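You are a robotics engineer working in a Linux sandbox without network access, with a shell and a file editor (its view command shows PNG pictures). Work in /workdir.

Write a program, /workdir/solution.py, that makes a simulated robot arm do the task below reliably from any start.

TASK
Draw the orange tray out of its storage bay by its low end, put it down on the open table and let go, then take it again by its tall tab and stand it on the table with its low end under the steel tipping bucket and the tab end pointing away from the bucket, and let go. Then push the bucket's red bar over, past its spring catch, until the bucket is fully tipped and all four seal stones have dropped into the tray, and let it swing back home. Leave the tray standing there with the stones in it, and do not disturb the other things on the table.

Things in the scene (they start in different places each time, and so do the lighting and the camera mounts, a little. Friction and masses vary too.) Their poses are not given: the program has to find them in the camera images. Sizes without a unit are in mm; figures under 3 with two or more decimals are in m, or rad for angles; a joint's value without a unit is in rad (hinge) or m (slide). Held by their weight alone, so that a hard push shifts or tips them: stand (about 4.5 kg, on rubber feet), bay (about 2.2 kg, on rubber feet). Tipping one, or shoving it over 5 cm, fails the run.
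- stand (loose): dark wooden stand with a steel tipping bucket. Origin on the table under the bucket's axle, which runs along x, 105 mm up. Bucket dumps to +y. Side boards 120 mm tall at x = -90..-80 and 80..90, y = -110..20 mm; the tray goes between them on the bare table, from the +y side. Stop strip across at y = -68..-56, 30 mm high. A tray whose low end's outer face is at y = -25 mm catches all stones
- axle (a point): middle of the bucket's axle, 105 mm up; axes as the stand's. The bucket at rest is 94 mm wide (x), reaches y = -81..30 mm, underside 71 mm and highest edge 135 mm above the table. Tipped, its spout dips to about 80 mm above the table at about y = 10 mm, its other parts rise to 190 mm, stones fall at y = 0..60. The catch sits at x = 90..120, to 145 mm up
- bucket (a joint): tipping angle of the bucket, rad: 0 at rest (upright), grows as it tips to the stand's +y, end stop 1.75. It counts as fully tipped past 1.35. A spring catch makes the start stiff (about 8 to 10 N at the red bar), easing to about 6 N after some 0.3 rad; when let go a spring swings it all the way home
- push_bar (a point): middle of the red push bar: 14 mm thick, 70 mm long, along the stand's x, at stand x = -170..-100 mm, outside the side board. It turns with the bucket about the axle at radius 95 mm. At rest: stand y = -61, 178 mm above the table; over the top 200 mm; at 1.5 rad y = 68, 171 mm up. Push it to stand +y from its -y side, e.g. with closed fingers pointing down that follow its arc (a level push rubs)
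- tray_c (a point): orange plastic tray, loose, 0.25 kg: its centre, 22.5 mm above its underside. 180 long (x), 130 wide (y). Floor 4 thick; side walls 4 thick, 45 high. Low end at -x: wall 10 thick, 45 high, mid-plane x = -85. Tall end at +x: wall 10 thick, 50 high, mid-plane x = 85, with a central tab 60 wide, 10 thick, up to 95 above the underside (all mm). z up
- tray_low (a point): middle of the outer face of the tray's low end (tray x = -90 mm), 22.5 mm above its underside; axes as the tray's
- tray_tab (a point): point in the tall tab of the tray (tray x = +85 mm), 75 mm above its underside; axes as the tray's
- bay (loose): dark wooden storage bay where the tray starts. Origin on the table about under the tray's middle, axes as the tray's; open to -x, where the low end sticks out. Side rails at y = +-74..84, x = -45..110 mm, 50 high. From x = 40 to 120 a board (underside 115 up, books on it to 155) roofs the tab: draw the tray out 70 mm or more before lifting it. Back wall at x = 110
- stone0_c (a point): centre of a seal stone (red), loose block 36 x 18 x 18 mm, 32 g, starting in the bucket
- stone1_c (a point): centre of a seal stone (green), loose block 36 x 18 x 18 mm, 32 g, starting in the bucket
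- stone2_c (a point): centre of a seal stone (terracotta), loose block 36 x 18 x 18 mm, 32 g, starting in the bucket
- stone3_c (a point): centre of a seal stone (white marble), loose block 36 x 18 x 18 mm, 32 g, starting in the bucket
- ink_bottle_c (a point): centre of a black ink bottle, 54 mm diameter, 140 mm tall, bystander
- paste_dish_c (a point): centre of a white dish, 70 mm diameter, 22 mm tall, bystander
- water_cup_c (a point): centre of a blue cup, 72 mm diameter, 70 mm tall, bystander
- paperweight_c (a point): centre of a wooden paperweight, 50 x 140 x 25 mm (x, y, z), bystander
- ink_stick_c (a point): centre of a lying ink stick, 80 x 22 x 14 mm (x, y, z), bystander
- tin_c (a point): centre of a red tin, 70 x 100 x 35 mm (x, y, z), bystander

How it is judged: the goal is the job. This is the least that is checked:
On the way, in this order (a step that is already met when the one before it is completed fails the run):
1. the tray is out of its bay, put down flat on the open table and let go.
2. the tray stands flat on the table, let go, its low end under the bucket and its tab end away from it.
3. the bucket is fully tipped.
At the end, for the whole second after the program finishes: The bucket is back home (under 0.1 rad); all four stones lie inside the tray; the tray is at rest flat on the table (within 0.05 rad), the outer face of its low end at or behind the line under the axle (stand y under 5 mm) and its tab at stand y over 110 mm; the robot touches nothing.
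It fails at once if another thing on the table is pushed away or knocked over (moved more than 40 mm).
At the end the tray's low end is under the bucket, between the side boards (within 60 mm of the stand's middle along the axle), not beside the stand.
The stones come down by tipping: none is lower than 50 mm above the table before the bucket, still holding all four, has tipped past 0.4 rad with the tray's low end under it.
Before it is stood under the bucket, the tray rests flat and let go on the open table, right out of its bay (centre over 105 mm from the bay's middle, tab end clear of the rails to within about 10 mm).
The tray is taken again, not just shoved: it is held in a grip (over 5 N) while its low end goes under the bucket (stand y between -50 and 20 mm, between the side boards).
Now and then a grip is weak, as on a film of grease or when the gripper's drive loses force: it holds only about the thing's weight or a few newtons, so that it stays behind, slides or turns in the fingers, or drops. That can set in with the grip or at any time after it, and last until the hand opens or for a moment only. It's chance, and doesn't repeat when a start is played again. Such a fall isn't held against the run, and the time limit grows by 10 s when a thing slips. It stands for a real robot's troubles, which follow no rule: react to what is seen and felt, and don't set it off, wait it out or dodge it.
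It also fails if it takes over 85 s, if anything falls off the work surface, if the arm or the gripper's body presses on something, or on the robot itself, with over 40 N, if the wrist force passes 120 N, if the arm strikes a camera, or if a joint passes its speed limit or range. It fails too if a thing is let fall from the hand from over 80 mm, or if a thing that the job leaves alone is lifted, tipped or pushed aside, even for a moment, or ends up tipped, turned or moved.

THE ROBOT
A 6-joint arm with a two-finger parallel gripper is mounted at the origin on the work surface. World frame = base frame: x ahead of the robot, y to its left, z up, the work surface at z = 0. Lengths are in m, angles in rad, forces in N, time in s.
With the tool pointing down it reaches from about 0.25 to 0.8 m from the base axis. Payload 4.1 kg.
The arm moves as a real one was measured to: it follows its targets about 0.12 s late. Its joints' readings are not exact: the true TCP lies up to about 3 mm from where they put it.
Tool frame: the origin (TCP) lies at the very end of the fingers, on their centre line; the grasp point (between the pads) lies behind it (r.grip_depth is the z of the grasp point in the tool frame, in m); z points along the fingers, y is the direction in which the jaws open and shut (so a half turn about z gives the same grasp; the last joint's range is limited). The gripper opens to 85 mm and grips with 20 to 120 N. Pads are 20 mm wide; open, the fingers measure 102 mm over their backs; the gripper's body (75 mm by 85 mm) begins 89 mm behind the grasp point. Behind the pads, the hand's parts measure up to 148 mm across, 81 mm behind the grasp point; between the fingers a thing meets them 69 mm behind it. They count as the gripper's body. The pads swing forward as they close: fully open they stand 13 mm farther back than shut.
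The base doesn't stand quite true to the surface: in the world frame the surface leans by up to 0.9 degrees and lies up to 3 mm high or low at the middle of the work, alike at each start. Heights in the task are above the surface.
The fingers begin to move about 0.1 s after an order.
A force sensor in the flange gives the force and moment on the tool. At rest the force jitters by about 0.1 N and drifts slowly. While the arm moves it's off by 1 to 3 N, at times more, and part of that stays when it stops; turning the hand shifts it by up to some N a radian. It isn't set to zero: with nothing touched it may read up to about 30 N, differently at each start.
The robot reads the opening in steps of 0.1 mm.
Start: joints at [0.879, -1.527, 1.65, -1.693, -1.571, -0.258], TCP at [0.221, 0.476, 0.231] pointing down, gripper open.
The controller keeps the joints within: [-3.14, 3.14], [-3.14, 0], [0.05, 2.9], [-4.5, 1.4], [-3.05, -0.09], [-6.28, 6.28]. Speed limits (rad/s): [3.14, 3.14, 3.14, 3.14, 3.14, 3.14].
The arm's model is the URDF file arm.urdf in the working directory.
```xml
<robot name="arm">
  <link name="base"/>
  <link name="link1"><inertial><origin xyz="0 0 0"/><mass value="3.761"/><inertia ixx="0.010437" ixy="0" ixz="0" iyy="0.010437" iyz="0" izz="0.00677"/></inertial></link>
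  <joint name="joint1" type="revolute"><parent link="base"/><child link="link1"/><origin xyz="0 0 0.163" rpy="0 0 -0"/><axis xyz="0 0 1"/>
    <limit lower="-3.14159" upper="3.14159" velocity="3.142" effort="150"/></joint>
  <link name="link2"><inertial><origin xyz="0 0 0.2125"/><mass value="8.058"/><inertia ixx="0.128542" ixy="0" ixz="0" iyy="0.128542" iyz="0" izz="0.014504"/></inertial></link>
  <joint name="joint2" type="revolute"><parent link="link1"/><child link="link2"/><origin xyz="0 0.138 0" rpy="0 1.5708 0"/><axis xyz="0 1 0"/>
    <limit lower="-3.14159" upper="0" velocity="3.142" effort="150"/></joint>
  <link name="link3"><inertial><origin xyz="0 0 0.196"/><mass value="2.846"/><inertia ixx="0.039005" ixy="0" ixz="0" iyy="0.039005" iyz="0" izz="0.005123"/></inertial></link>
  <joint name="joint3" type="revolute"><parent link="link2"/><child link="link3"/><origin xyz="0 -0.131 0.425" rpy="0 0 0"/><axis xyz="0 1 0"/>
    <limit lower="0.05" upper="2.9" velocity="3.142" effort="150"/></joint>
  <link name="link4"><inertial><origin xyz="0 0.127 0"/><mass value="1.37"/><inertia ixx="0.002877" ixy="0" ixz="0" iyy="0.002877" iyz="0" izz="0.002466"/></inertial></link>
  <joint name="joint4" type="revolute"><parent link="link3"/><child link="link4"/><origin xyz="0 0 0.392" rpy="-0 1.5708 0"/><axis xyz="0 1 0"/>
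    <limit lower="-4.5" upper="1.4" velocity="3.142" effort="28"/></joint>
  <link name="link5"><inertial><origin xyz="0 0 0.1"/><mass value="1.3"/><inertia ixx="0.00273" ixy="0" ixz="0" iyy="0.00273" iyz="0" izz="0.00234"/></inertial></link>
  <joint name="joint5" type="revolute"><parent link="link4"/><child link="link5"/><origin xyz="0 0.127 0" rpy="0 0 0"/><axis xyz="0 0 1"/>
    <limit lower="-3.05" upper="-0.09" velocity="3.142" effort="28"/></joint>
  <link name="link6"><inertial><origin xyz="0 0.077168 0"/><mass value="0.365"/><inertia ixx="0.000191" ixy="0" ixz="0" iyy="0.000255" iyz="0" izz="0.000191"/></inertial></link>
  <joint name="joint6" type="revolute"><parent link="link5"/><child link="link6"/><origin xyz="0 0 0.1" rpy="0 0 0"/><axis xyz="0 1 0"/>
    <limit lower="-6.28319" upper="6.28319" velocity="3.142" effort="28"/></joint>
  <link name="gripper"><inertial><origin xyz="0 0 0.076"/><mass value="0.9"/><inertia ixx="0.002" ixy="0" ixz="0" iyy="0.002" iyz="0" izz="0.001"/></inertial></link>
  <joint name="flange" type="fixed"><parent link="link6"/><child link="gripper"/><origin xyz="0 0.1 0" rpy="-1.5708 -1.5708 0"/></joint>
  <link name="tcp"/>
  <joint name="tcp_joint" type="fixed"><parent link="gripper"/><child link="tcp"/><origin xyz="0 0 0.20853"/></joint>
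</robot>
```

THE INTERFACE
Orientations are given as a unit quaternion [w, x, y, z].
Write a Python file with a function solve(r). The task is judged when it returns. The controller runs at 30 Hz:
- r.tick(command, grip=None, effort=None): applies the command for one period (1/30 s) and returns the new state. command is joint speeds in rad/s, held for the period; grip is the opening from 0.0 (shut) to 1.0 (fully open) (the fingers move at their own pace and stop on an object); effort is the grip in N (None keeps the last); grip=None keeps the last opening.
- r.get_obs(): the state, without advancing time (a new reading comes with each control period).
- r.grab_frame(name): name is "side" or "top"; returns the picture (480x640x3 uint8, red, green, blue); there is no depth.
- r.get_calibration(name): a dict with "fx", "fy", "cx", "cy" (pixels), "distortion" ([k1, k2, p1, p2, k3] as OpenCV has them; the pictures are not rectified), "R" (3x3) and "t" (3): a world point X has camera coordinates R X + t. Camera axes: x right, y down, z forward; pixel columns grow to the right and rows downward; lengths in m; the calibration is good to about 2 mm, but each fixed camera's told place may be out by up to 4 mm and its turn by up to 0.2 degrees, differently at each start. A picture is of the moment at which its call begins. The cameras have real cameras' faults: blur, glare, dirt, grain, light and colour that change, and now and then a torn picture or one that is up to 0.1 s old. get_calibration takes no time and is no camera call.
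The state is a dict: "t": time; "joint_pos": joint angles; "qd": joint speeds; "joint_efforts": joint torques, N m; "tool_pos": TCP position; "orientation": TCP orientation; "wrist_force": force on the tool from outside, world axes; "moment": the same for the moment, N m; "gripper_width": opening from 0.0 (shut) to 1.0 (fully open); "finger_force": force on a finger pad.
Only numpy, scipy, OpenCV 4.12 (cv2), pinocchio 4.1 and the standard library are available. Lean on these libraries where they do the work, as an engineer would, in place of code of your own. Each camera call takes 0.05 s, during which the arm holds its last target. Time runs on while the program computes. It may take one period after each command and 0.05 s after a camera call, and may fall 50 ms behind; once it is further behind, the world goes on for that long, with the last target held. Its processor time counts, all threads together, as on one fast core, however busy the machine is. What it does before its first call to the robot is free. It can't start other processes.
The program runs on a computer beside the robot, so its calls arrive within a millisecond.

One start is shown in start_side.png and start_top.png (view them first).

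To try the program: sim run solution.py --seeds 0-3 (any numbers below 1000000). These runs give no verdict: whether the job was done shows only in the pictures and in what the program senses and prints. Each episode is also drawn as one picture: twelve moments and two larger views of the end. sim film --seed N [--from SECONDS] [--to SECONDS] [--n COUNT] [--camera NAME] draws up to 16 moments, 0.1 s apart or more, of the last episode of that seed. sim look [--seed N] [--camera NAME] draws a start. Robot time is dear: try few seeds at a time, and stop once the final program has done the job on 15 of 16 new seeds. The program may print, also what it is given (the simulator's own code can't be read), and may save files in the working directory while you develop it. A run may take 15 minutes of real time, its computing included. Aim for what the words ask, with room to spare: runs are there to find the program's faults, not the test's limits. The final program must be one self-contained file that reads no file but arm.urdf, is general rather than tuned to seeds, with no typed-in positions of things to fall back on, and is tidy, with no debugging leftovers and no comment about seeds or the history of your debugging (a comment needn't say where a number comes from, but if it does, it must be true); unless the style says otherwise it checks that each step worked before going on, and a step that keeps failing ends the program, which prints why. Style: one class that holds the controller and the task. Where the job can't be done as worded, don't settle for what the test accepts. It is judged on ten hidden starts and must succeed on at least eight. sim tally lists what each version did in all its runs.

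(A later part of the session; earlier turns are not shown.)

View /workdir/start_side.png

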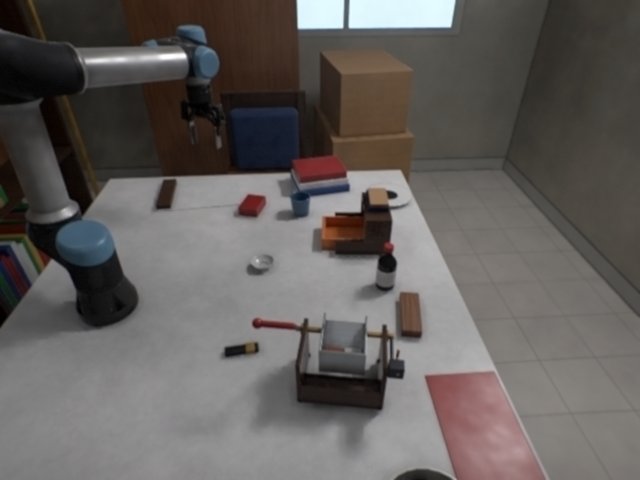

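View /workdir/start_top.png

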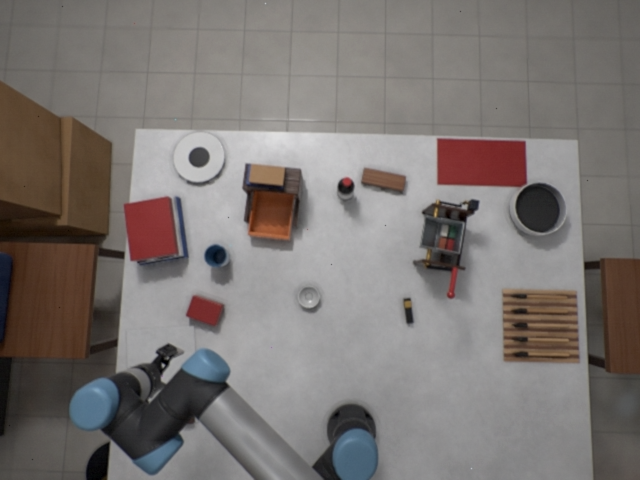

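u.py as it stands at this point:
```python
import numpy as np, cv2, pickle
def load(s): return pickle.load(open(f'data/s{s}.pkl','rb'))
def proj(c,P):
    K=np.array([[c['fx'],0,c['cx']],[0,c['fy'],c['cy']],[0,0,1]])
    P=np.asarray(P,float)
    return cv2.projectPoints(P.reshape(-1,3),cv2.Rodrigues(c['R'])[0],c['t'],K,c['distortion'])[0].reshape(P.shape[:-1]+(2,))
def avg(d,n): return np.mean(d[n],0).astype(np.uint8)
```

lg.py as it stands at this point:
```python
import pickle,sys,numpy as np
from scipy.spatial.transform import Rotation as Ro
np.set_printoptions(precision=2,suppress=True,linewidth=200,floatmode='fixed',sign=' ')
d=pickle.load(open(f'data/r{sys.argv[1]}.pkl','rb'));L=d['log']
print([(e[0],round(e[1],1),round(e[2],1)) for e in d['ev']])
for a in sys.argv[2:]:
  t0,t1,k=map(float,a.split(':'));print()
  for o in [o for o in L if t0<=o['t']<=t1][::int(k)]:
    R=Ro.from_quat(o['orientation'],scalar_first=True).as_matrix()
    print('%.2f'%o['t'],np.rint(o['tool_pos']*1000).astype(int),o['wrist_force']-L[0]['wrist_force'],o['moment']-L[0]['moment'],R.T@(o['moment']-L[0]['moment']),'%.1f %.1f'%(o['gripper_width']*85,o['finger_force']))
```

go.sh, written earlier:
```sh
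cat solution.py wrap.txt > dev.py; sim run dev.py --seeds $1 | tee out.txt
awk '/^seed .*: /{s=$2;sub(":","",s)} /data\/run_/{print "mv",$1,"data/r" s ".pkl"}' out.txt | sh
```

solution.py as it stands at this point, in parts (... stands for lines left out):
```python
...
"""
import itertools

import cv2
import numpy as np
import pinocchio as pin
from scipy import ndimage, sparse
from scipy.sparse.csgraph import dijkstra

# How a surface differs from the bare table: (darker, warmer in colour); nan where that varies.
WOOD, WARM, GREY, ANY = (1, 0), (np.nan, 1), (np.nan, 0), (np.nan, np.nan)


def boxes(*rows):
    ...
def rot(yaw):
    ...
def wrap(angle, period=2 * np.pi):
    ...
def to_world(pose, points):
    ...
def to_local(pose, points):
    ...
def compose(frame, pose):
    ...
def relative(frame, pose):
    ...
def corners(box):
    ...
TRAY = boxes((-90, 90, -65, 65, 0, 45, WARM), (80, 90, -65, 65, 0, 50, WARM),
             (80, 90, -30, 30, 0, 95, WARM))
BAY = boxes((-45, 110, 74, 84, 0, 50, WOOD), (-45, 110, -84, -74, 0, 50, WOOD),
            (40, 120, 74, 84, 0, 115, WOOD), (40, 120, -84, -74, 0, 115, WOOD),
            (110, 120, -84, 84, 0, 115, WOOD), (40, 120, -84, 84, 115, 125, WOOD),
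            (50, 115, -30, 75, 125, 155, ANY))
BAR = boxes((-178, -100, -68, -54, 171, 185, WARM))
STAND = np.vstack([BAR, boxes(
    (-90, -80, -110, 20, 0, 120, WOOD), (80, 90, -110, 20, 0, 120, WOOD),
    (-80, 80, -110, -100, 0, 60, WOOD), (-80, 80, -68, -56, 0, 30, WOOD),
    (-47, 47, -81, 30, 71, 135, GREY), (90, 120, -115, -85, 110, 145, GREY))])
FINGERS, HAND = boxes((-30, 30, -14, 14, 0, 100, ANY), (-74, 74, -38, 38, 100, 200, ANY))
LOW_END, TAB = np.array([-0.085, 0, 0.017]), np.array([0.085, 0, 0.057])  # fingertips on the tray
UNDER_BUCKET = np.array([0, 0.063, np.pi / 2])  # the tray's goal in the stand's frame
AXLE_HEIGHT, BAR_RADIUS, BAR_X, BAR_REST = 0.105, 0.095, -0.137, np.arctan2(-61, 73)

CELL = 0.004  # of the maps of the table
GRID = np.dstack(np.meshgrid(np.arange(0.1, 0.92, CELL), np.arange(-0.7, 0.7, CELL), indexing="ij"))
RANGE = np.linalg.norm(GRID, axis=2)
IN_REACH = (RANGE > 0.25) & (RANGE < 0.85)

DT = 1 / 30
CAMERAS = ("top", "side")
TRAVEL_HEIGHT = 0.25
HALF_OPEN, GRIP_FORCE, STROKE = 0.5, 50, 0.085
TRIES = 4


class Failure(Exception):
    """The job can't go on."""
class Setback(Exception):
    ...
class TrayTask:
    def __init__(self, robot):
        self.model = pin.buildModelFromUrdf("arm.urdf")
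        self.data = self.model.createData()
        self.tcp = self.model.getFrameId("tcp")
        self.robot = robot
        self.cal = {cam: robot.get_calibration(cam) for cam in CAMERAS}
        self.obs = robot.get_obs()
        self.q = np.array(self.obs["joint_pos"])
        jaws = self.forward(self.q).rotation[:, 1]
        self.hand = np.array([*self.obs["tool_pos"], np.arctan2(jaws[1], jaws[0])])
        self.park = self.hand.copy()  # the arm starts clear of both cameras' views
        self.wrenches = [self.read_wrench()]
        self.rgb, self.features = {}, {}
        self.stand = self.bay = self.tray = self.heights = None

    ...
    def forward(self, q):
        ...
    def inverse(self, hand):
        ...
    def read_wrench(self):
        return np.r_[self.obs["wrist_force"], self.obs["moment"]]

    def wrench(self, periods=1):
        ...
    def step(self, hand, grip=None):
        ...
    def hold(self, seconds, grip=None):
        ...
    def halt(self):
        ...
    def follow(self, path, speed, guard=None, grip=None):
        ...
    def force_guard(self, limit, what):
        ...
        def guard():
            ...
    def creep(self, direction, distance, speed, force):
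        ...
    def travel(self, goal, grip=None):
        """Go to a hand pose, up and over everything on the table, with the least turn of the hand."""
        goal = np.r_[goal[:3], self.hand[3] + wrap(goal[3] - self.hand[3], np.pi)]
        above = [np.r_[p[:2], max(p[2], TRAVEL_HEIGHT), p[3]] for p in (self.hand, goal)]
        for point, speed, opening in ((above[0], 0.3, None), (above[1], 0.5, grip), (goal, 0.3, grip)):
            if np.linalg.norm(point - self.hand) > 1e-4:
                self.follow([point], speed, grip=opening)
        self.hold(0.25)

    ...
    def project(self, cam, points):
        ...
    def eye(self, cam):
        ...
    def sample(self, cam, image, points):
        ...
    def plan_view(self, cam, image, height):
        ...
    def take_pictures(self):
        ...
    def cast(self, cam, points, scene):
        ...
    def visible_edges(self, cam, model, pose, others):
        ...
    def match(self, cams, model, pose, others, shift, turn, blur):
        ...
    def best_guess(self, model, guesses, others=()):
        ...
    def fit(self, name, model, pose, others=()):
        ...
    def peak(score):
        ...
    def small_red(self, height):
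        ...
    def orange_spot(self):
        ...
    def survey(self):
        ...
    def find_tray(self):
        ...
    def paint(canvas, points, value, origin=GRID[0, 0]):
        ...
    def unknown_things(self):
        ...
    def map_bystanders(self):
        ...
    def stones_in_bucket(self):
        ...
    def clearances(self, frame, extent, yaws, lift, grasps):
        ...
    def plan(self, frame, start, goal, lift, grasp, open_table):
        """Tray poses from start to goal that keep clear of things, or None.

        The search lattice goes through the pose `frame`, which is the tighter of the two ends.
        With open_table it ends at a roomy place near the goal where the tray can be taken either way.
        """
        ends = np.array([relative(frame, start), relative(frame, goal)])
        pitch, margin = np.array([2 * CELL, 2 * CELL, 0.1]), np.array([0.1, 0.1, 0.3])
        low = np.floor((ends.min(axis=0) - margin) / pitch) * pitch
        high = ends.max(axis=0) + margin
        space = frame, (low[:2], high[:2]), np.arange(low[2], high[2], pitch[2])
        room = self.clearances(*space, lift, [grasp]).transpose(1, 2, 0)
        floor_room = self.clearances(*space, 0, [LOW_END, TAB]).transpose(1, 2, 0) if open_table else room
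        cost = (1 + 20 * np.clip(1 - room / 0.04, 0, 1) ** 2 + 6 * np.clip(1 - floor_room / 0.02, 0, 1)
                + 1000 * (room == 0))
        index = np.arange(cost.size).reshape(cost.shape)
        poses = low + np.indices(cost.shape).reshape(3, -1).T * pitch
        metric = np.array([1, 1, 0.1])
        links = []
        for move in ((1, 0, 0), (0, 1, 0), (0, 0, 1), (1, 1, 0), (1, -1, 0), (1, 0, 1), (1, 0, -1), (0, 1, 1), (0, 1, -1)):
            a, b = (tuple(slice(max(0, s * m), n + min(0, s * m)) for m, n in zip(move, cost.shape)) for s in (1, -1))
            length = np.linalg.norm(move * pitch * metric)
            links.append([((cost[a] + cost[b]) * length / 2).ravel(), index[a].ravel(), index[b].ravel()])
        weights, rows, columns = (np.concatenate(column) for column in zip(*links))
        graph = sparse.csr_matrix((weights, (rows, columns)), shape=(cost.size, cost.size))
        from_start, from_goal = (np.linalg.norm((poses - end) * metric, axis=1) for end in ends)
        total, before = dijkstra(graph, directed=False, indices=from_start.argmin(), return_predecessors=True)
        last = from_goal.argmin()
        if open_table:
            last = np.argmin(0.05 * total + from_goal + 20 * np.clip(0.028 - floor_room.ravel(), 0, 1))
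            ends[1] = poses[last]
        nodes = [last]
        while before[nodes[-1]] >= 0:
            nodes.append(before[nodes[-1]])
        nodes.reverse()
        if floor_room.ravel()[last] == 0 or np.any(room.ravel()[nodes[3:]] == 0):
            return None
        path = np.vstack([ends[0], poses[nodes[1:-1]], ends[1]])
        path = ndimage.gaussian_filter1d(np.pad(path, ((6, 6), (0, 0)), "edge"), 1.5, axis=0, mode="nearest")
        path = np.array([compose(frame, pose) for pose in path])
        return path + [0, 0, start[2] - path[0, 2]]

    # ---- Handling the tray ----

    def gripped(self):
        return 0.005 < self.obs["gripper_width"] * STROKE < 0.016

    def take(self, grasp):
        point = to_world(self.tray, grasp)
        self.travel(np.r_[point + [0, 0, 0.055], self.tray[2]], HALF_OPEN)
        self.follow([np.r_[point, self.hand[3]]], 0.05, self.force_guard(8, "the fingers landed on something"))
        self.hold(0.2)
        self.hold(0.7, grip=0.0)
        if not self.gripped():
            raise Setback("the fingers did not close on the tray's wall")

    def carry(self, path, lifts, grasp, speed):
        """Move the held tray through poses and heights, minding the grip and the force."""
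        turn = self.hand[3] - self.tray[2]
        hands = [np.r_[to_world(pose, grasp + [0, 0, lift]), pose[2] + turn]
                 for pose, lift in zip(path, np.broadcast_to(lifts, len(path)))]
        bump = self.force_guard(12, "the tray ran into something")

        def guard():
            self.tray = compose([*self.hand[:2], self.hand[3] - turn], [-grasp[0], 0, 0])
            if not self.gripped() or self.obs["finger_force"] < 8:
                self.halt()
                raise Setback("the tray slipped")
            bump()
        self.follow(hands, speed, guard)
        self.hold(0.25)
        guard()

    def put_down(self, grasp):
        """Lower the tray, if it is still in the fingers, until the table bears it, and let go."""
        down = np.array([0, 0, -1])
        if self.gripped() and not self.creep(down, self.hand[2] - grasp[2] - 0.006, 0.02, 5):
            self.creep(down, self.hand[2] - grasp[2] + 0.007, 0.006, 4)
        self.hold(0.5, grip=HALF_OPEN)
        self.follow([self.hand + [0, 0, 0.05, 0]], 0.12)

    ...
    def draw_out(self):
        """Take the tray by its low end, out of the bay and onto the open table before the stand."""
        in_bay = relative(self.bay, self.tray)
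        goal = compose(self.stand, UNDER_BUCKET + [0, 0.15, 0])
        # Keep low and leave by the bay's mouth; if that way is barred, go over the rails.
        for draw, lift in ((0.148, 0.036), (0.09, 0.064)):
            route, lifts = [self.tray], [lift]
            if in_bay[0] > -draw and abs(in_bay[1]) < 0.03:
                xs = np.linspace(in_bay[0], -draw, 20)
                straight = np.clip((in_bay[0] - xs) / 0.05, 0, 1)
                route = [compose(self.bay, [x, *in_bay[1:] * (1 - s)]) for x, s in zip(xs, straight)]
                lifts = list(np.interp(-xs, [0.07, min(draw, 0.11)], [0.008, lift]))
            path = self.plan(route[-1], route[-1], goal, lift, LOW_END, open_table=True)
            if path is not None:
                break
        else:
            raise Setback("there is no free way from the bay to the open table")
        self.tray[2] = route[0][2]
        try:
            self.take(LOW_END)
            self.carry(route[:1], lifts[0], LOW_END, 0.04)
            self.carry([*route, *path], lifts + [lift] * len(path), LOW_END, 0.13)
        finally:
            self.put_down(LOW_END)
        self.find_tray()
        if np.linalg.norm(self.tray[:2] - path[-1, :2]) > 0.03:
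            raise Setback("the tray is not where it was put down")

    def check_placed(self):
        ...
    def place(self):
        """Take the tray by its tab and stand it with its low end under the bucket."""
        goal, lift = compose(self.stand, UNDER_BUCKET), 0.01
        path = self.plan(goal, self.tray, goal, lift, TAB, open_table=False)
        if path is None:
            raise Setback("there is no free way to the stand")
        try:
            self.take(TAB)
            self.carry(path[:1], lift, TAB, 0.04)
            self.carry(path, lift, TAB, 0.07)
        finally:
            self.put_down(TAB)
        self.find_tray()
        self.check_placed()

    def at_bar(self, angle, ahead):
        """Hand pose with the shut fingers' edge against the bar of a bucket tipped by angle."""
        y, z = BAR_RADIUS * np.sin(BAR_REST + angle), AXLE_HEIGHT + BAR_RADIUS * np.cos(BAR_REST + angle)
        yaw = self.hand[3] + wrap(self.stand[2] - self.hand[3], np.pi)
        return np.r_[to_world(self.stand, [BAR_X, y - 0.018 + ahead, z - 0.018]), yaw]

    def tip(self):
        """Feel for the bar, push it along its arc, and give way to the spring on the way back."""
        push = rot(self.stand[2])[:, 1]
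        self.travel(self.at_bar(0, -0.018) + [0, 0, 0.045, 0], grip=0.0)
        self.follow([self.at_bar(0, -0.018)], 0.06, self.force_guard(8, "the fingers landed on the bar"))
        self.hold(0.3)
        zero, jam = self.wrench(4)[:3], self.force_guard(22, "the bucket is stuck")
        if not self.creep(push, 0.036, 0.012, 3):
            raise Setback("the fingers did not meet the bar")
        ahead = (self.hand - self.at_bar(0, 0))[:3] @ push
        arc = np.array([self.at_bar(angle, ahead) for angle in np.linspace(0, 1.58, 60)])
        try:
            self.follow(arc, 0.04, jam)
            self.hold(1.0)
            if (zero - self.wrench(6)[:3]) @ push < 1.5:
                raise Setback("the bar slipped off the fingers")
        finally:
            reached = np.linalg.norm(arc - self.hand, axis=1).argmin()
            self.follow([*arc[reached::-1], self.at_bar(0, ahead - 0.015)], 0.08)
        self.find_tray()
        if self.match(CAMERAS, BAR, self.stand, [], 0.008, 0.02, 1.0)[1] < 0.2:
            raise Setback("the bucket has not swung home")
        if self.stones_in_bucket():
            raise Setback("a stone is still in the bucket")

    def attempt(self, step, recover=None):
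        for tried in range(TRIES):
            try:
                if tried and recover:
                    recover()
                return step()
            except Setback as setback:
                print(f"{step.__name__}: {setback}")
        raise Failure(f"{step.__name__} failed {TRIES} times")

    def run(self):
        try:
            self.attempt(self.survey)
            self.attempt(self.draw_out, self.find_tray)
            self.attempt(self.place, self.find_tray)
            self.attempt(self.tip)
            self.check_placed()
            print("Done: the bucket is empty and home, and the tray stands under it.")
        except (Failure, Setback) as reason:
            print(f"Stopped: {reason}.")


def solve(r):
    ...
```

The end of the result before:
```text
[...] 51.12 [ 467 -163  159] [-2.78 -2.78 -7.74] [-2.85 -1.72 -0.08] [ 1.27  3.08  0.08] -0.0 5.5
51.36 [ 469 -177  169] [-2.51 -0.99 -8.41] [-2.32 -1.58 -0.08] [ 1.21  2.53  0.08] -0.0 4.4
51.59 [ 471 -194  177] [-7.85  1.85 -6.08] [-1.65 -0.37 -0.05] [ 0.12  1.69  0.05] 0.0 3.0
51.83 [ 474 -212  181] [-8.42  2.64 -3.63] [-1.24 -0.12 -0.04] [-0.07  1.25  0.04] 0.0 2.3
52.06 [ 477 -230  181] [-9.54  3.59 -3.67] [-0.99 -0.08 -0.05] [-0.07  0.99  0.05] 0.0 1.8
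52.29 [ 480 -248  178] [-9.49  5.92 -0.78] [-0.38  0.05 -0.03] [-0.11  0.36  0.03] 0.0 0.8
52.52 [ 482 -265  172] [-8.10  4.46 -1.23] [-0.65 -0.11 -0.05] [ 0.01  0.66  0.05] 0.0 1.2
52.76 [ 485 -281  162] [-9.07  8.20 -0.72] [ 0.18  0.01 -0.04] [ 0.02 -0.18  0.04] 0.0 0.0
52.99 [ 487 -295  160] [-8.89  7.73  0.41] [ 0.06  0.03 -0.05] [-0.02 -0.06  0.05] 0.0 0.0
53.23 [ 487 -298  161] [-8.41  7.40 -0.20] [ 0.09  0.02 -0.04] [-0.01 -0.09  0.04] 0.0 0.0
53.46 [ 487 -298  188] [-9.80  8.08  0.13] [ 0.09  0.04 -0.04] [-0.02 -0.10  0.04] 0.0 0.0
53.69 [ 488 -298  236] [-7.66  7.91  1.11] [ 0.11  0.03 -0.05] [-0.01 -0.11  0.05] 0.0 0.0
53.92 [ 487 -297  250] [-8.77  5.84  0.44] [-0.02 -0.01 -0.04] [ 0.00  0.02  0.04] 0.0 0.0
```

```bash
cd /workdir; python - <<'E'
s=open('solution.py').read()
def rep(a,b):
    global s
    assert s.count(a)==1,a
    s=s.replace(a,b)
rep('''        above = [np.r_[p[:2], max(p[2], TRAVEL_HEIGHT), p[3]] for p in (self.hand, goal)]
        for point, speed, opening in ((above[0], 0.3, None), (above[1], 0.5, grip), (goal, 0.3, grip)):
            if np.linalg.norm(point - self.hand) > 1e-4:
                self.follow([point], speed, grip=opening)
        self.hold(0.25)
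''','''        start, end = (np.r_[p[:2], TRAVEL_HEIGHT, p[3]] for p in (self.hand, goal))
        bend = np.linspace(0, np.pi / 2, 12)[:, None]
        ahead = (end - start) * min(0.5, 0.08 / max(np.linalg.norm((end - start)[:2]), 1e-6))
        rise, fall = (np.array([0, 0, min(0.07, TRAVEL_HEIGHT - p[2]), 0]) for p in (self.hand, goal))
        self.follow([*(start - rise * (1 - np.sin(bend)) + ahead * (1 - np.cos(bend))),
                     *(end - fall * (1 - np.cos(bend)) - ahead * (1 - np.sin(bend))), goal], 0.45, grip=grip)
        self.hold(0.25)
''')
rep("TRAVEL_HEIGHT = 0.25","TRAVEL_HEIGHT = 0.28")
rep('''        return np.r_[self.obs["wrist_force"], self.obs["moment"]]
''','''        """Force in the world's axes, and moment in the hand's, where the tray's weight stays the same."""
        return np.r_[self.obs["wrist_force"], self.obs["moment"] @ rot(self.hand[3])]
''')
rep("0.005 < self.obs","0.003 < self.obs")
rep('''        bump = self.force_guard(12, "the tray ran into something")

        def guard():
            self.tray = compose([*self.hand[:2], self.hand[3] - turn], [-grasp[0], 0, 0])
            if not self.gripped() or self.obs["finger_force"] < 8:
                self.halt()
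                raise Setback("the tray slipped")
            bump()
        self.follow(hands, speed, guard)
        self.hold(0.25)
        guard()
''','''        hanging = self.wrench(4)

        def guard():
            self.tray = compose([*self.hand[:2], self.hand[3] - turn], [-grasp[0], 0, 0])
            if np.linalg.norm((self.wrench(2) - hanging)[3:]) > 1.5 or abs((self.wrench(2) - hanging)[2]) > 10:
                trouble = "the tray ran into something"
            elif not self.gripped() or self.obs["finger_force"] < 8:
                trouble = "the tray slipped"
            else:
                return
            self.halt()
            raise Setback(trouble)
        self.follow(hands, speed, guard)
        self.hold(0.15)
        guard()
''')
rep('''        return np.r_[to_world(self.stand, [BAR_X, y - 0.018 + ahead, z - 0.018]), yaw]''',
'''        overlap = 0.025 - 0.007 * angle  # the bar rolls down the fingers as it turns
        return np.r_[to_world(self.stand, [BAR_X, y - 0.018 + ahead, z - overlap]), yaw]''')
rep("self.at_bar(0, -0.018) + [0, 0, 0.045, 0]","self.at_bar(0, -0.018) + [0, 0, 0.05, 0]")
rep("self.follow(arc, 0.04, jam)","self.follow(arc, 0.045, jam)")
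open('solution.py','w').write(s)
E
sh go.sh 2-5
cat > end.py <<'E'
import pickle,sys,numpy as np,cv2
from u import proj
from solution import to_world
ims=[]
for s in sys.argv[1:]:
    d=pickle.load(open(f'data/r{s}.pkl','rb'));st=d['ev'][-1][4]
    im=np.median([f for n,f in d['frames'][-6:] if n=='top'],0).astype(np.uint8)
    u,v=proj(d['cal']['top'],to_world(st,[0,.04,.04])).astype(int)
    im=cv2.resize(im[v-40:v+40,u-50:u+50,::-1],(450,360),interpolation=cv2.INTER_CUBIC)
    im=(255*(im/im.max())**.75).astype(np.uint8);cv2.putText(im,s,(5,20),0,.7,(255,0,0),2);ims.append(im)
while len(ims)%4: ims.append(0*ims[0])
cv2.imwrite('z.png',np.vstack([np.hstack(ims[i:i+4]) for i in range(0,len(ims),4)]))
E
python end.py 1 2 3 4 5
```

View /workdir/z.png

```text
seed 2: ran (52.28 s, 1.85 s of it while the program computed)
  peaks (forces smoothed over 0.04 s; joint_speed as a share of its limit): {'wrist_N': 9.64, 'joint_speed': 0.47}
  printed:
    19.8 look: off mm [ 1.9 -6.5 -2.8] goal [163.4  12.1 145.8]
    34.2 look: off mm [ 0.1 -0.   5.7] goal [ 0.1 -0.   5.7]
    50.5 look: off mm [-0.4  0.  -6.2] goal [-0.3 -0.  -0.5]
    Done: the bucket is empty and home, and the tray stands under it.
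    data/run_1799228211814242180.pkl
seed 3: ran (52.51 s, 1.94 s of it while the program computed)
  peaks (forces smoothed over 0.04 s; joint_speed as a share of its limit): {'wrist_N': 9.62, 'joint_speed': 0.51}
  printed:
    20.4 look: off mm [-1.8  2.6 -4.3] goal [160.2  -0.2  -3.7]
    34.3 look: off mm [-3.1 -0.6 13.1] goal [-3.1 -0.6 13.1]
    50.7 look: off mm [ 0.   0.2 -4.5] goal [-3.  -0.4  8.6]
    Done: the bucket is empty and home, and the tray stands under it.
    data/run_1799228211008569394.pkl
seed 4: ran (53.02 s, 1.72 s of it while the program computed)
  peaks (forces smoothed over 0.04 s; joint_speed as a share of its limit): {'wrist_N': 9.56, 'joint_speed': 0.45}
  printed:
    19.6 look: off mm [  0.8   5.5 -11.7] goal [159.2  64.9 193. ]
    35.0 look: off mm [ -5.9   1.4 -14.4] goal [ -5.9   1.4 -14.4]
    51.3 look: off mm [ 0.5  0.3 -9.2] goal [ -5.3   1.8 -23.7]
    Done: the bucket is empty and home, and the tray stands under it.
    data/run_1799228213904780645.pkl
seed 5: ran (52.45 s, 1.92 s of it while the program computed)
  peaks (forces smoothed over 0.04 s; joint_speed as a share of its limit): {'wrist_N': 9.1, 'joint_speed': 0.46}
  printed:
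    19.9 look: off mm [ 2.6  1.1 -8.3] goal [157.1  73.8 226.7]
    34.5 look: off mm [-2.6  0.3  2.8] goal [-2.6  0.3  2.8]
    50.6 look: off mm [ 0.4  0.  -6.7] goal [-2.1  0.3 -3.9]
    Done: the bucket is empty and home, and the tray stands under it.
    data/run_1799228211214262711.pkl
seed 2 drawn, picture: /workdir/pics/film_26_2.png
seed 3 drawn, picture: /workdir/pics/film_26_3.png
seed 4 drawn, picture: /workdir/pics/film_26_4.png
seed 5 drawn, picture: /workdir/pics/film_26_5.png
4 run
```

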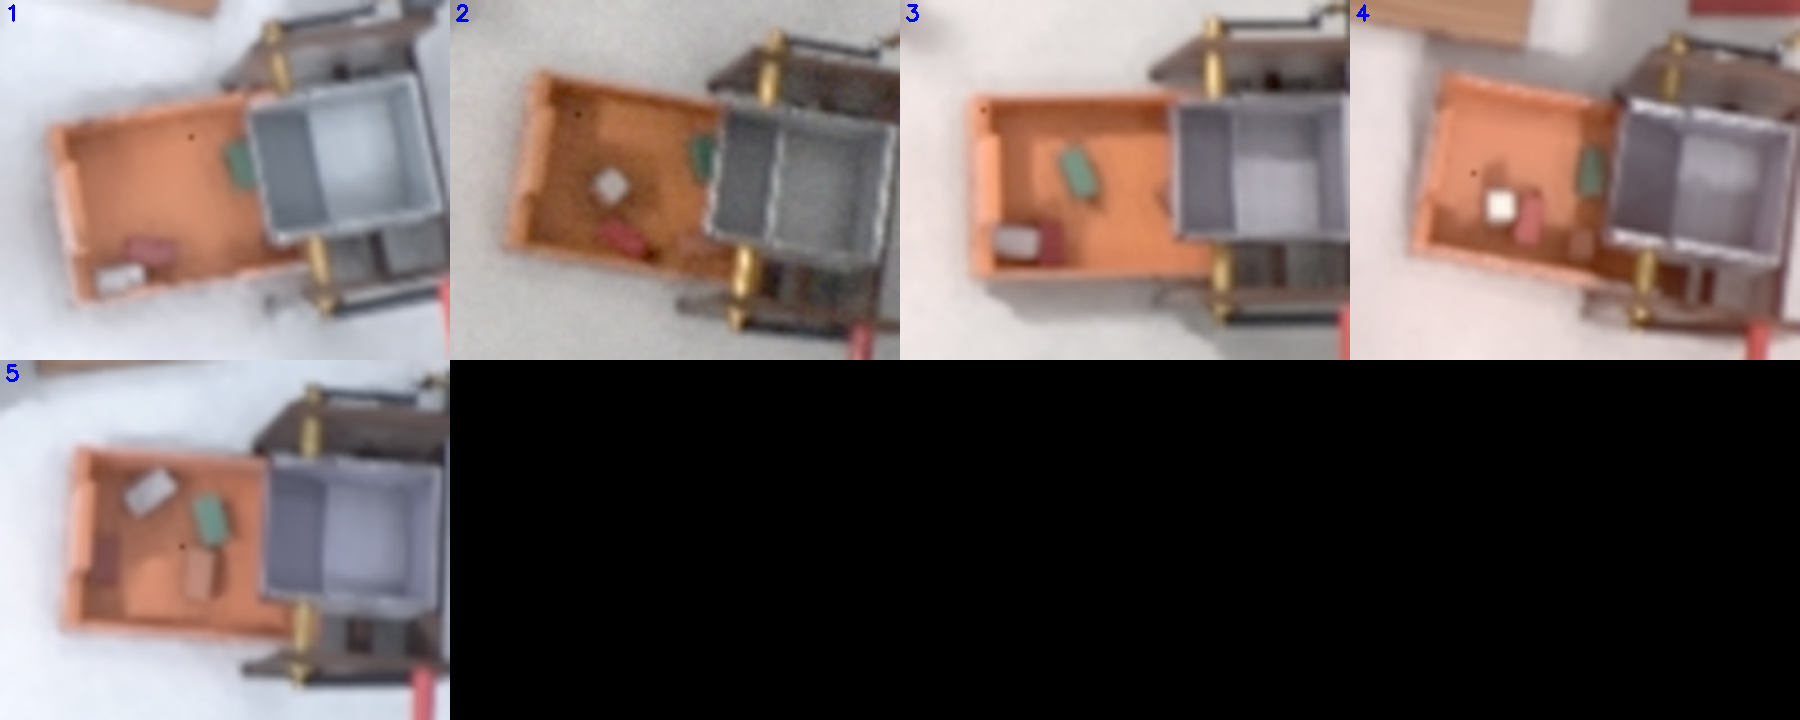

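```bash
cd /workdir; python - <<'E'
s=open('solution.py').read()
def rep(a,b):
    global s
    assert s.count(a)==1,a
    s=s.replace(a,b)
def between(a,b,new):
    global s
    i=s.index(a);j=s.index(b,i);s=s[:i]+new+s[j:]
rep("from scipy.sparse.csgraph","from scipy.optimize import linprog\nfrom scipy.sparse.csgraph")
rep("TRIES = 4","TRIES, TIME_LIMIT = 4, 85")
rep("        self.stand = self.bay = self.tray = self.heights = None\n","        self.stand = self.bay = self.tray = self.heights = self.empty_hand = None\n")
between("    def take(self, grasp):","    def put_down",'''    def rest_height(self, grasp):
        """How high the tray's underside lies at a grasp point: zero unless it has come down on something."""
        cells = to_local(self.tray, np.dstack([GRID, self.heights]))[self.heights > 0]
        under = cells[np.all(np.abs(cells[:, :2]) < [0.084, 0.059], axis=1) & (cells[:, 2] < 0.05)]
        supports = np.vstack([corners(TRAY[0]) * [1, 1, 0], under])
        planes = np.c_[supports[:, :2], np.ones(len(supports))]
        lowest = linprog([0, 0, 1], A_ub=-planes, b_ub=-supports[:, 2], bounds=(None, None)).x
        return lowest @ [grasp[0], grasp[1], 1]

    def take(self, grasp, lift):
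        """Grip the tray, raise it to `lift` above the table and feel that it hangs in the fingers."""
        rest = self.rest_height(grasp)
        point = to_world(self.tray, grasp + [0, 0, rest])
        self.travel(np.r_[point + [0, 0, 0.05], self.tray[2]], HALF_OPEN)
        self.follow([np.r_[point, self.hand[3]]], 0.05, self.force_guard(8, "the fingers landed on something"))
        self.hold(0.2)
        self.empty_hand = self.wrench(4)
        self.hold(0.55, grip=0.0)
        if not self.gripped():
            raise Setback("the fingers did not close on the tray's wall")
        self.follow([self.hand + [0, 0, max(lift - rest, 0.01), 0]], 0.08)
        self.hold(0.2)
        self.check_load()

    def check_load(self):
        """The tray's weight must show as a steady moment on the wrist, and nothing else must."""
        load = self.wrench(2) - self.empty_hand
        if np.linalg.norm(load[3:]) > 1.8 or abs(load[2]) > 12:
            trouble = "the tray ran into something"
        elif not self.gripped() or self.obs["finger_force"] < 8:
            trouble = "the grip gave way"
        elif abs((self.wrench(6) - self.empty_hand)[4]) < 0.08:
            trouble = "the tray no longer hangs in the fingers"
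        else:
            return
        self.halt()
        raise Setback(trouble)

    def carry(self, path, lift, grasp, speed):
        """Move the held tray through poses, `lift` above the table."""
        turn = self.hand[3] - self.tray[2]
        try:
            self.follow([np.r_[to_world(pose, grasp + [0, 0, lift]), pose[2] + turn] for pose in path],
                        speed, self.check_load)
        finally:
            self.tray = compose([*self.hand[:2], self.hand[3] - turn], [-grasp[0], 0, 0])

''')
rep('''        down = np.array([0, 0, -1])
''','''        down = np.array([0, 0, -1])
        self.hold(0.2)
''')
rep("0.006, 0.02, 5)","0.007, 0.025, 5)")
rep("self.hold(0.5, grip=HALF_OPEN)\n        self.follow([self.hand + [0, 0, 0.05, 0]], 0.12)","self.hold(0.45, grip=HALF_OPEN)")
between("        in_bay = relative(self.bay","        self.find_tray()\n        if np.linalg.norm(self.tray[:2]",'''        x, y, yaw = relative(self.bay, self.tray)
        way_out = [compose(self.bay, [stop, 0, 0]) for stop in (PAST_ROOF, PAST_RAILS) if x > stop and abs(y) < 0.03]
        start = way_out[-1] if way_out else self.tray
        goal = compose(self.stand, UNDER_BUCKET + [0, 0.15, 0])
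        path = self.plan(start, start, goal, HIGH_CARRY, LOW_END, open_table=True)
        under_roof = len(way_out) == 2
        try:
            self.take(LOW_END, LOW_CARRY if under_roof else HIGH_CARRY)
            if under_roof:
                self.carry(way_out[:1], LOW_CARRY, LOW_END, 0.12)
                self.carry(way_out[:1], HIGH_CARRY, LOW_END, 0.12)
            self.carry(path, HIGH_CARRY, LOW_END, 0.15)
        finally:
            self.put_down(LOW_END)
''')
rep("x, y, yaw = relative(self.bay, self.tray)","x, y, _ = relative(self.bay, self.tray)")
between("        goal, lift = compose","        finally:\n            self.put_down(TAB)",'''        goal = compose(self.stand, UNDER_BUCKET)
        path = self.plan(goal, self.tray, goal, LOW_CARRY, TAB, open_table=False)
        try:
            self.take(TAB, LOW_CARRY)
            self.carry(path, LOW_CARRY, TAB, 0.08)
''')
rep("            return None\n",'            raise Setback("there is no free way for the tray")\n')
rep("keep clear of things, or None.","keep clear of things.")
rep("AXLE_HEIGHT, BAR_RADIUS, BAR_X, BAR_REST =","""PAST_ROOF, PAST_RAILS = -0.078, -0.15  # the tray's x in the bay's frame when it has cleared them
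LOW_CARRY = 0.01  # passes under the roof and the bucket
HIGH_CARRY = 0.05  # passes over the dish, even if the tray slides down to the fingertips
AXLE_HEIGHT, BAR_RADIUS, BAR_X, BAR_REST =""")
between("    def attempt(","    def run(",'''    def attempt(self, step, seconds, recover=None):
        """Do a step that takes about `seconds`, again if it meets a setback and there is time."""
        for tried in range(TRIES):
            try:
                if tried and recover:
                    recover()
                return step()
            except Setback as setback:
                print(f"{step.__name__}: {setback}")
            if self.robot.get_obs()["t"] + seconds > self.deadline:
                raise Failure(f"there is no time left to try {step.__name__} again")
        raise Failure(f"{step.__name__} failed {TRIES} times")

''')
rep("self.attempt(self.survey)","self.attempt(self.survey, 2)")
rep("self.attempt(self.draw_out, ","self.attempt(self.draw_out, 18, ")
rep("self.attempt(self.place, ","self.attempt(self.place, 15, ")
rep("self.attempt(self.tip)","self.attempt(self.tip, 18)")
rep("self.deadline","TIME_LIMIT")
open('solution.py','w').write(s)
E
cat > inj.txt <<'E'
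import os
_tick=Rec.tick
def tick(s,v,g,e):
    o=s.log[-1] if s.log else None
    st=s.__dict__.setdefault('inj',{'n':0,'t':None})
    if o is not None and st['t'] is None and o['finger_force']>30 and COND(o): st['t']=o['t']; print('inject at',o['t'],o['tool_pos'])
    if st['t'] is not None and st['n']<=NT:
        st['n']+=1; g=GAP if st['n']<=NT else 0.0
    return _tick(s,v,g,e)
Rec.tick=tick
E
inj(){ (cat solution.py wrap.txt; echo "COND=lambda o: $2; NT=$3; GAP=$4"; cat inj.txt) > inj$1.py; sim run inj$1.py --seeds $1 > o$1.txt; cat o$1.txt; mv $(grep -o 'data/run_.*pkl' o$1.txt) data/r$1.pkl; }
inj 6 "o['tool_pos'][0]<.42 and o['tool_pos'][1]<.19" 8 0.2
inj 10 "o['t']>24 and o['tool_pos'][1]<0.0 and o['tool_pos'][2]>.064" 5 0.15
python lg.py 6 6:13:3
```

```text
seed 6: ran (73.17 s, 2.5 s of it while the program computed)
  peaks (forces smoothed over 0.04 s; joint_speed as a share of its limit): {'wrist_N': 22.33, 'joint_speed': 0.61}
  printed:
    inject at 9.5167 [0.3544 0.1896 0.0669]
    draw_out: the grip gave way
    12.7 look: off mm [ -1.1 -11.7 -10.3] goal [  318.4   190.  -1536.3]
    draw_out: the tray no longer hangs in the fingers
    26.9 look: off mm [-0.9 -0.4  1.3] goal [ 156.8   63.9 -501.9]
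    41.8 look: off mm [ 1.1  0.5 -2.2] goal [159.  -0.  96.]
    54.9 look: off mm [-7.2 -1.2 -1.9] goal [-7.2 -1.2 -1.9]
    71.4 look: off mm [ 0.3 -0.2 -0.8] goal [-6.9 -1.4 -2.7]
    Done: the bucket is empty and home, and the tray stands under it.
    data/run_1799228371105489074.pkl
seed 6 drawn, picture: /workdir/pics/film_27_6.png
1 run
seed 10: ran (85.48 s, 2.67 s of it while the program computed)
  peaks (forces smoothed over 0.04 s; joint_speed as a share of its limit): {'wrist_N': 9.29, 'joint_speed': 0.62}
  printed:
    draw_out: the tray no longer hangs in the fingers
    14.7 look: off mm [-2.3  0.3 -3.3] goal [  415.1   168.6 -1316.2]
    inject at 24.025 [ 0.509  -0.0449  0.0669]
    draw_out: the grip gave way
    27.7 look: off mm [  2.4 -10.8 -29. ] goal [ 192.4  100.  -381.3]
    41.4 look: off mm [ 1.6 -0.6 -6.7] goal [158.3  53.6 112. ]
    place: the tray no longer hangs in the fingers
    55.2 look: off mm [ -3.7  -0.5 -10.9] goal [ -0.5  -0.4 -10.9]
    67.2 look: off mm [-3.6  1.  -1.5] goal [-3.6  1.  -1.5]
    83.7 look: off mm [ 0.6  0.1 -0.3] goal [-3.   1.  -1.8]
    Done: the bucket is empty and home, and the tray stands under it.
    data/run_1799228469542469912.pkl
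seed 10 drawn, picture: /workdir/pics/film_28_10.png
1 run
[('survey', 0.0, 0.0), ('take', 0.0, 6.6), ('carry', 6.6, 7.7), ('carry', 7.7, 8.4), ('carry', 8.4, 9.9), ('creep', 10.1, 10.4), ('put_down', 9.9, 10.8), ('find_tray', 10.8, 12.7), ('take', 12.7, 18.3), ('carry', 18.3, 21.5), ('creep', 21.7, 23.4), ('creep', 23.4, 23.7), ('put_down', 21.5, 24.2), ('find_tray', 24.2, 26.9), ('take', 26.9, 33.4), ('carry', 33.4, 34.9), ('creep', 35.1, 36.8), ('creep', 36.8, 38.5), ('put_down', 34.9, 38.9), ('find_tray', 38.9, 41.8), ('take', 41.8, 47.6), ('carry', 47.6, 50.1), ('creep', 50.3, 50.4), ('creep', 50.4, 51.7), ('put_down', 50.1, 52.2), ('find_tray', 52.2, 54.9), ('creep', 59.5, 61.5), ('find_tray', 68.6, 71.4), ('tip', 54.9, 71.4)]

6.02 [ 532  225   19] [-2.87  0.24 -2.43] [ 0.04  0.28  0.09] [ 0.28  0.04 -0.09] 6.9 50.9
6.12 [ 532  225   21] [-3.07  0.34 -2.43] [ 0.04  0.34  0.10] [ 0.34  0.03 -0.10] 6.9 50.7
6.22 [ 532  225   23] [-2.43  0.81 -2.05] [ 0.03  0.31  0.11] [ 0.31  0.03 -0.11] 6.9 50.7
6.32 [ 532  225   25] [-2.12  1.08 -2.71] [ 0.04  0.31  0.12] [ 0.31  0.04 -0.12] 6.9 50.7
6.42 [ 532  225   26] [-2.89  0.48 -2.61] [ 0.02  0.33  0.08] [ 0.33  0.01 -0.08] 6.9 50.7
6.52 [ 532  225   27] [-2.84  0.25 -3.19] [ 0.01  0.34  0.07] [ 0.34  0.00 -0.07] 6.9 50.7
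6.62 [ 532  225   27] [-2.73  0.38 -3.16] [ 0.03  0.35  0.08] [ 0.35  0.02 -0.08] 6.9 50.7
6.72 [ 532  225   27] [-2.70  0.38 -3.12] [ 0.06  0.31  0.09] [ 0.31  0.05 -0.09] 6.9 50.7
6.82 [ 531  225   27] [-1.77  0.57 -2.68] [ 0.05  0.25  0.10] [ 0.25  0.04 -0.10] 6.9 50.7
6.92 [ 527  225   27] [-1.90 -0.06 -2.19] [ 0.06  0.21  0.09] [ 0.21  0.06 -0.09] 6.9 50.7
7.02 [ 519  225   27] [-2.41  0.49 -1.79] [ 0.03  0.24  0.10] [ 0.24  0.03 -0.10] 6.9 50.7
7.12 [ 508  226   27] [-2.45  1.07 -2.09] [ 0.02  0.27  0.10] [ 0.27  0.02 -0.10] 6.9 50.7
7.22 [ 496  226   27] [-1.84  0.20 -2.87] [ 0.02  0.31  0.09] [ 0.31  0.01 -0.09] 6.9 50.7
7.32 [ 485  226   27] [-2.39  1.66 -1.14] [ 0.02  0.28  0.10] [ 0.28  0.01 -0.10] 6.9 50.7
7.42 [ 473  227   27] [-1.84  1.53 -1.88] [ 0.04  0.32  0.12] [ 0.32  0.03 -0.12] 6.9 50.7
7.52 [ 463  227   27] [-2.36 -0.63 -3.49] [ 0.04  0.38  0.10] [ 0.38  0.03 -0.10] 6.9 50.7
7.62 [ 455  227   27] [-2.71 -0.03 -3.07] [ 0.03  0.41  0.09] [ 0.41  0.02 -0.09] 6.9 50.8
7.72 [ 451  227   27] [-2.24  0.79 -1.60] [ 0.05  0.38  0.11] [ 0.38  0.04 -0.11] 6.9 50.7
7.82 [ 450  227   27] [-1.89  0.64 -2.82] [ 0.05  0.34  0.13] [ 0.34  0.04 -0.13] 6.9 50.7
7.92 [ 450  227   29] [-2.47  0.21 -3.19] [ 0.03  0.34  0.10] [ 0.34  0.02 -0.10] 6.9 50.7
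8.02 [ 450  227   34] [-1.80  0.27 -3.83] [ 0.04  0.33  0.09] [ 0.33  0.03 -0.09] 6.9 50.7
8.12 [ 450  227   42] [-3.13 -0.00 -3.03] [ 0.03  0.33  0.08] [ 0.33  0.02 -0.08] 6.9 50.7
8.22 [ 450  228   52] [-2.25  0.23 -2.62] [ 0.01  0.31  0.09] [ 0.31  0.00 -0.09] 6.9 50.8
8.32 [ 450  228   60] [-2.29  0.46 -2.05] [ 0.04  0.32  0.10] [ 0.32  0.03 -0.10] 6.9 50.8
8.42 [ 450  228   65] [-2.36  1.07 -2.23] [ 0.07  0.29  0.11] [ 0.29  0.06 -0.11] 6.9 50.8
8.52 [ 450  228   66] [-2.26  0.82 -2.35] [ 0.04  0.29  0.10] [ 0.29  0.03 -0.10] 6.9 50.8
8.62 [ 449  228   67] [-1.64  0.73 -2.30] [ 0.04  0.22  0.12] [ 0.22  0.04 -0.12] 6.9 50.8
8.72 [ 443  228   67] [-1.22  0.17 -1.24] [ 0.04  0.15  0.12] [ 0.15  0.03 -0.12] 6.9 50.8
8.82 [ 433  228   67] [-2.01  0.06 -2.04] [ 0.01  0.21  0.10] [ 0.21  0.01 -0.10] 6.9 50.8
8.92 [ 419  228   67] [-2.36  0.36 -2.38] [ 0.03  0.27  0.10] [ 0.27  0.02 -0.10] 6.9 50.8
9.02 [ 405  229   67] [-1.02  1.68 -1.28] [ 0.02  0.30  0.10] [ 0.30  0.01 -0.10] 6.9 50.8
9.12 [ 390  229   67] [-2.57  1.49 -2.86] [ 0.10  0.32  0.12] [ 0.33  0.09 -0.12] 6.9 50.8
9.22 [ 377  225   67] [-2.00 -0.41 -2.39] [ 0.15  0.39  0.09] [ 0.40  0.14 -0.09] 6.9 50.8
9.32 [ 366  216   67] [-1.44  0.65 -1.88] [ 0.10  0.38  0.08] [ 0.38  0.09 -0.08] 6.9 50.8
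9.42 [ 358  204   67] [-1.46  0.69 -3.22] [ 0.07  0.40  0.12] [ 0.41  0.06 -0.12] 6.9 50.8
9.52 [ 354  190   67] [-3.07  0.30 -2.65] [ 0.02  0.36  0.10] [ 0.36  0.01 -0.10] 6.9 50.8
9.62 [ 353  175   67] [-2.57  0.20 -1.71] [ 0.01  0.35  0.09] [ 0.35 -0.00 -0.09] 6.9 50.8
9.72 [ 353  163   67] [-2.40 -3.43 -0.65] [-0.53  0.06  0.10] [ 0.06 -0.53 -0.10] 16.8 0.0
9.82 [ 353  168   67] [-2.87  0.96  0.01] [ 0.11  0.09  0.09] [ 0.09  0.11 -0.09] 17.0 0.0
9.92 [ 353  170   67] [-3.75  1.16 -0.65] [ 0.09  0.24  0.09] [ 0.24  0.09 -0.09] 13.5 0.1
10.02 [ 353  170   67] [-1.83  2.22 -0.68] [ 0.47 -0.06  0.23] [-0.05  0.47 -0.23] 5.3 50.0
10.12 [ 353  170   67] [-2.67  0.98 -0.38] [-0.01  0.15  0.14] [ 0.15 -0.02 -0.14] 5.3 50.3
10.22 [ 353  170   66] [-2.35  1.35  5.26] [ 0.24  0.08  0.09] [ 0.08  0.24 -0.09] 5.3 43.1
10.32 [ 353  170   67] [-1.83  0.69  2.71] [ 0.11 -0.20  0.12] [-0.20  0.11 -0.12] 5.3 42.7
10.42 [ 353  170   67] [-2.00  0.56  2.55] [ 0.09 -0.20  0.11] [-0.20  0.09 -0.11] 5.3 42.6
10.52 [ 353  170   67] [-1.75  0.69  2.07] [ 0.05 -0.17  0.12] [-0.17  0.05 -0.12] 8.9 9.9
10.62 [ 353  170   67] [-2.73  0.38  0.47] [ 0.02  0.09  0.08] [ 0.09  0.01 -0.08] 23.7 0.0
10.72 [ 353  170   67] [-3.04  0.32  0.70] [ 0.03  0.08  0.08] [ 0.08  0.03 -0.08] 38.5 0.0
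10.82 [ 353  170   67] [-2.88  0.45  0.67] [ 0.01  0.06  0.10] [ 0.06  0.01 -0.10] 42.5 0.0
10.92 [ 353  170   67] [-2.91  0.46  0.40] [-0.01  0.08  0.08] [ 0.08 -0.01 -0.08] 42.5 0.0
11.02 [ 353  170   69] [-3.58  0.61 -0.84] [ 0.03  0.11  0.08] [ 0.11  0.03 -0.08] 42.5 0.0
11.12 [ 352  170   80] [-2.21  0.20 -1.20] [ 0.01  0.09  0.10] [ 0.09  0.00 -0.10] 42.5 0.0
11.22 [ 353  170  106] [-1.20 -0.25 -0.77] [ 0.01  0.08  0.09] [ 0.08  0.01 -0.09] 42.5 0.0
11.32 [ 354  170  144] [-3.18  0.32 -0.93] [ 0.05  0.09  0.09] [ 0.09  0.05 -0.09] 42.5 0.0
11.42 [ 354  170  187] [-3.15  1.37 -0.60] [-0.09  0.05  0.12] [ 0.04 -0.09 -0.12] 42.5 0.0
11.52 [ 351  178  230] [-0.24 -1.81  2.93] [-0.27 -0.07  0.12] [-0.08 -0.27 -0.12] 42.5 0.0
11.62 [ 341  202  262] [-1.13 -0.84  4.51] [-0.18 -0.02  0.08] [-0.03 -0.18 -0.08] 42.5 0.0
11.72 [ 326  236  276] [ 0.99  0.35  2.35] [-0.04  0.04  0.08] [ 0.04 -0.05 -0.08] 42.5 0.0
11.82 [ 309  275  280] [-0.27 -0.12  1.72] [ 0.00  0.06  0.06] [ 0.06 -0.01 -0.06] 42.5 0.0
11.92 [ 292  314  280] [ 1.02 -0.76  0.96] [ 0.00  0.04  0.06] [ 0.04 -0.01 -0.06] 42.5 0.0
12.02 [ 275  353  280] [-2.02 -1.35  1.09] [-0.00  0.03  0.01] [ 0.03 -0.01 -0.01] 42.5 0.0
12.12 [ 258  393  280] [-1.43 -0.40  2.10] [ 0.00  0.05  0.02] [ 0.05 -0.01 -0.02] 42.5 0.0
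12.22 [ 242  431  274] [-0.90  1.62  2.39] [ 0.18  0.10 -0.01] [ 0.16  0.13  0.01] 42.5 0.0
12.32 [ 229  460  258] [ 0.34  1.61  1.42] [ 0.25  0.14 -0.01] [ 0.23  0.17  0.01] 42.5 0.0
12.42 [ 222  472  241] [-1.34  1.28 -0.98] [ 0.17  0.07  0.02] [ 0.13  0.13 -0.02] 42.5 0.0
12.52 [ 221  475  233] [ 0.39 -0.26 -0.93] [-0.00  0.01  0.02] [ 0.01 -0.01 -0.02] 42.5 0.0
12.62 [ 221  476  231] [ 0.49 -1.15  0.46] [-0.02  0.01  0.01] [-0.00 -0.02 -0.01] 42.5 0.0
12.72 [ 221  476  231] [ 0.06 -0.26 -0.02] [-0.01  0.03 -0.02] [ 0.02 -0.02  0.02] 42.5 0.0
```

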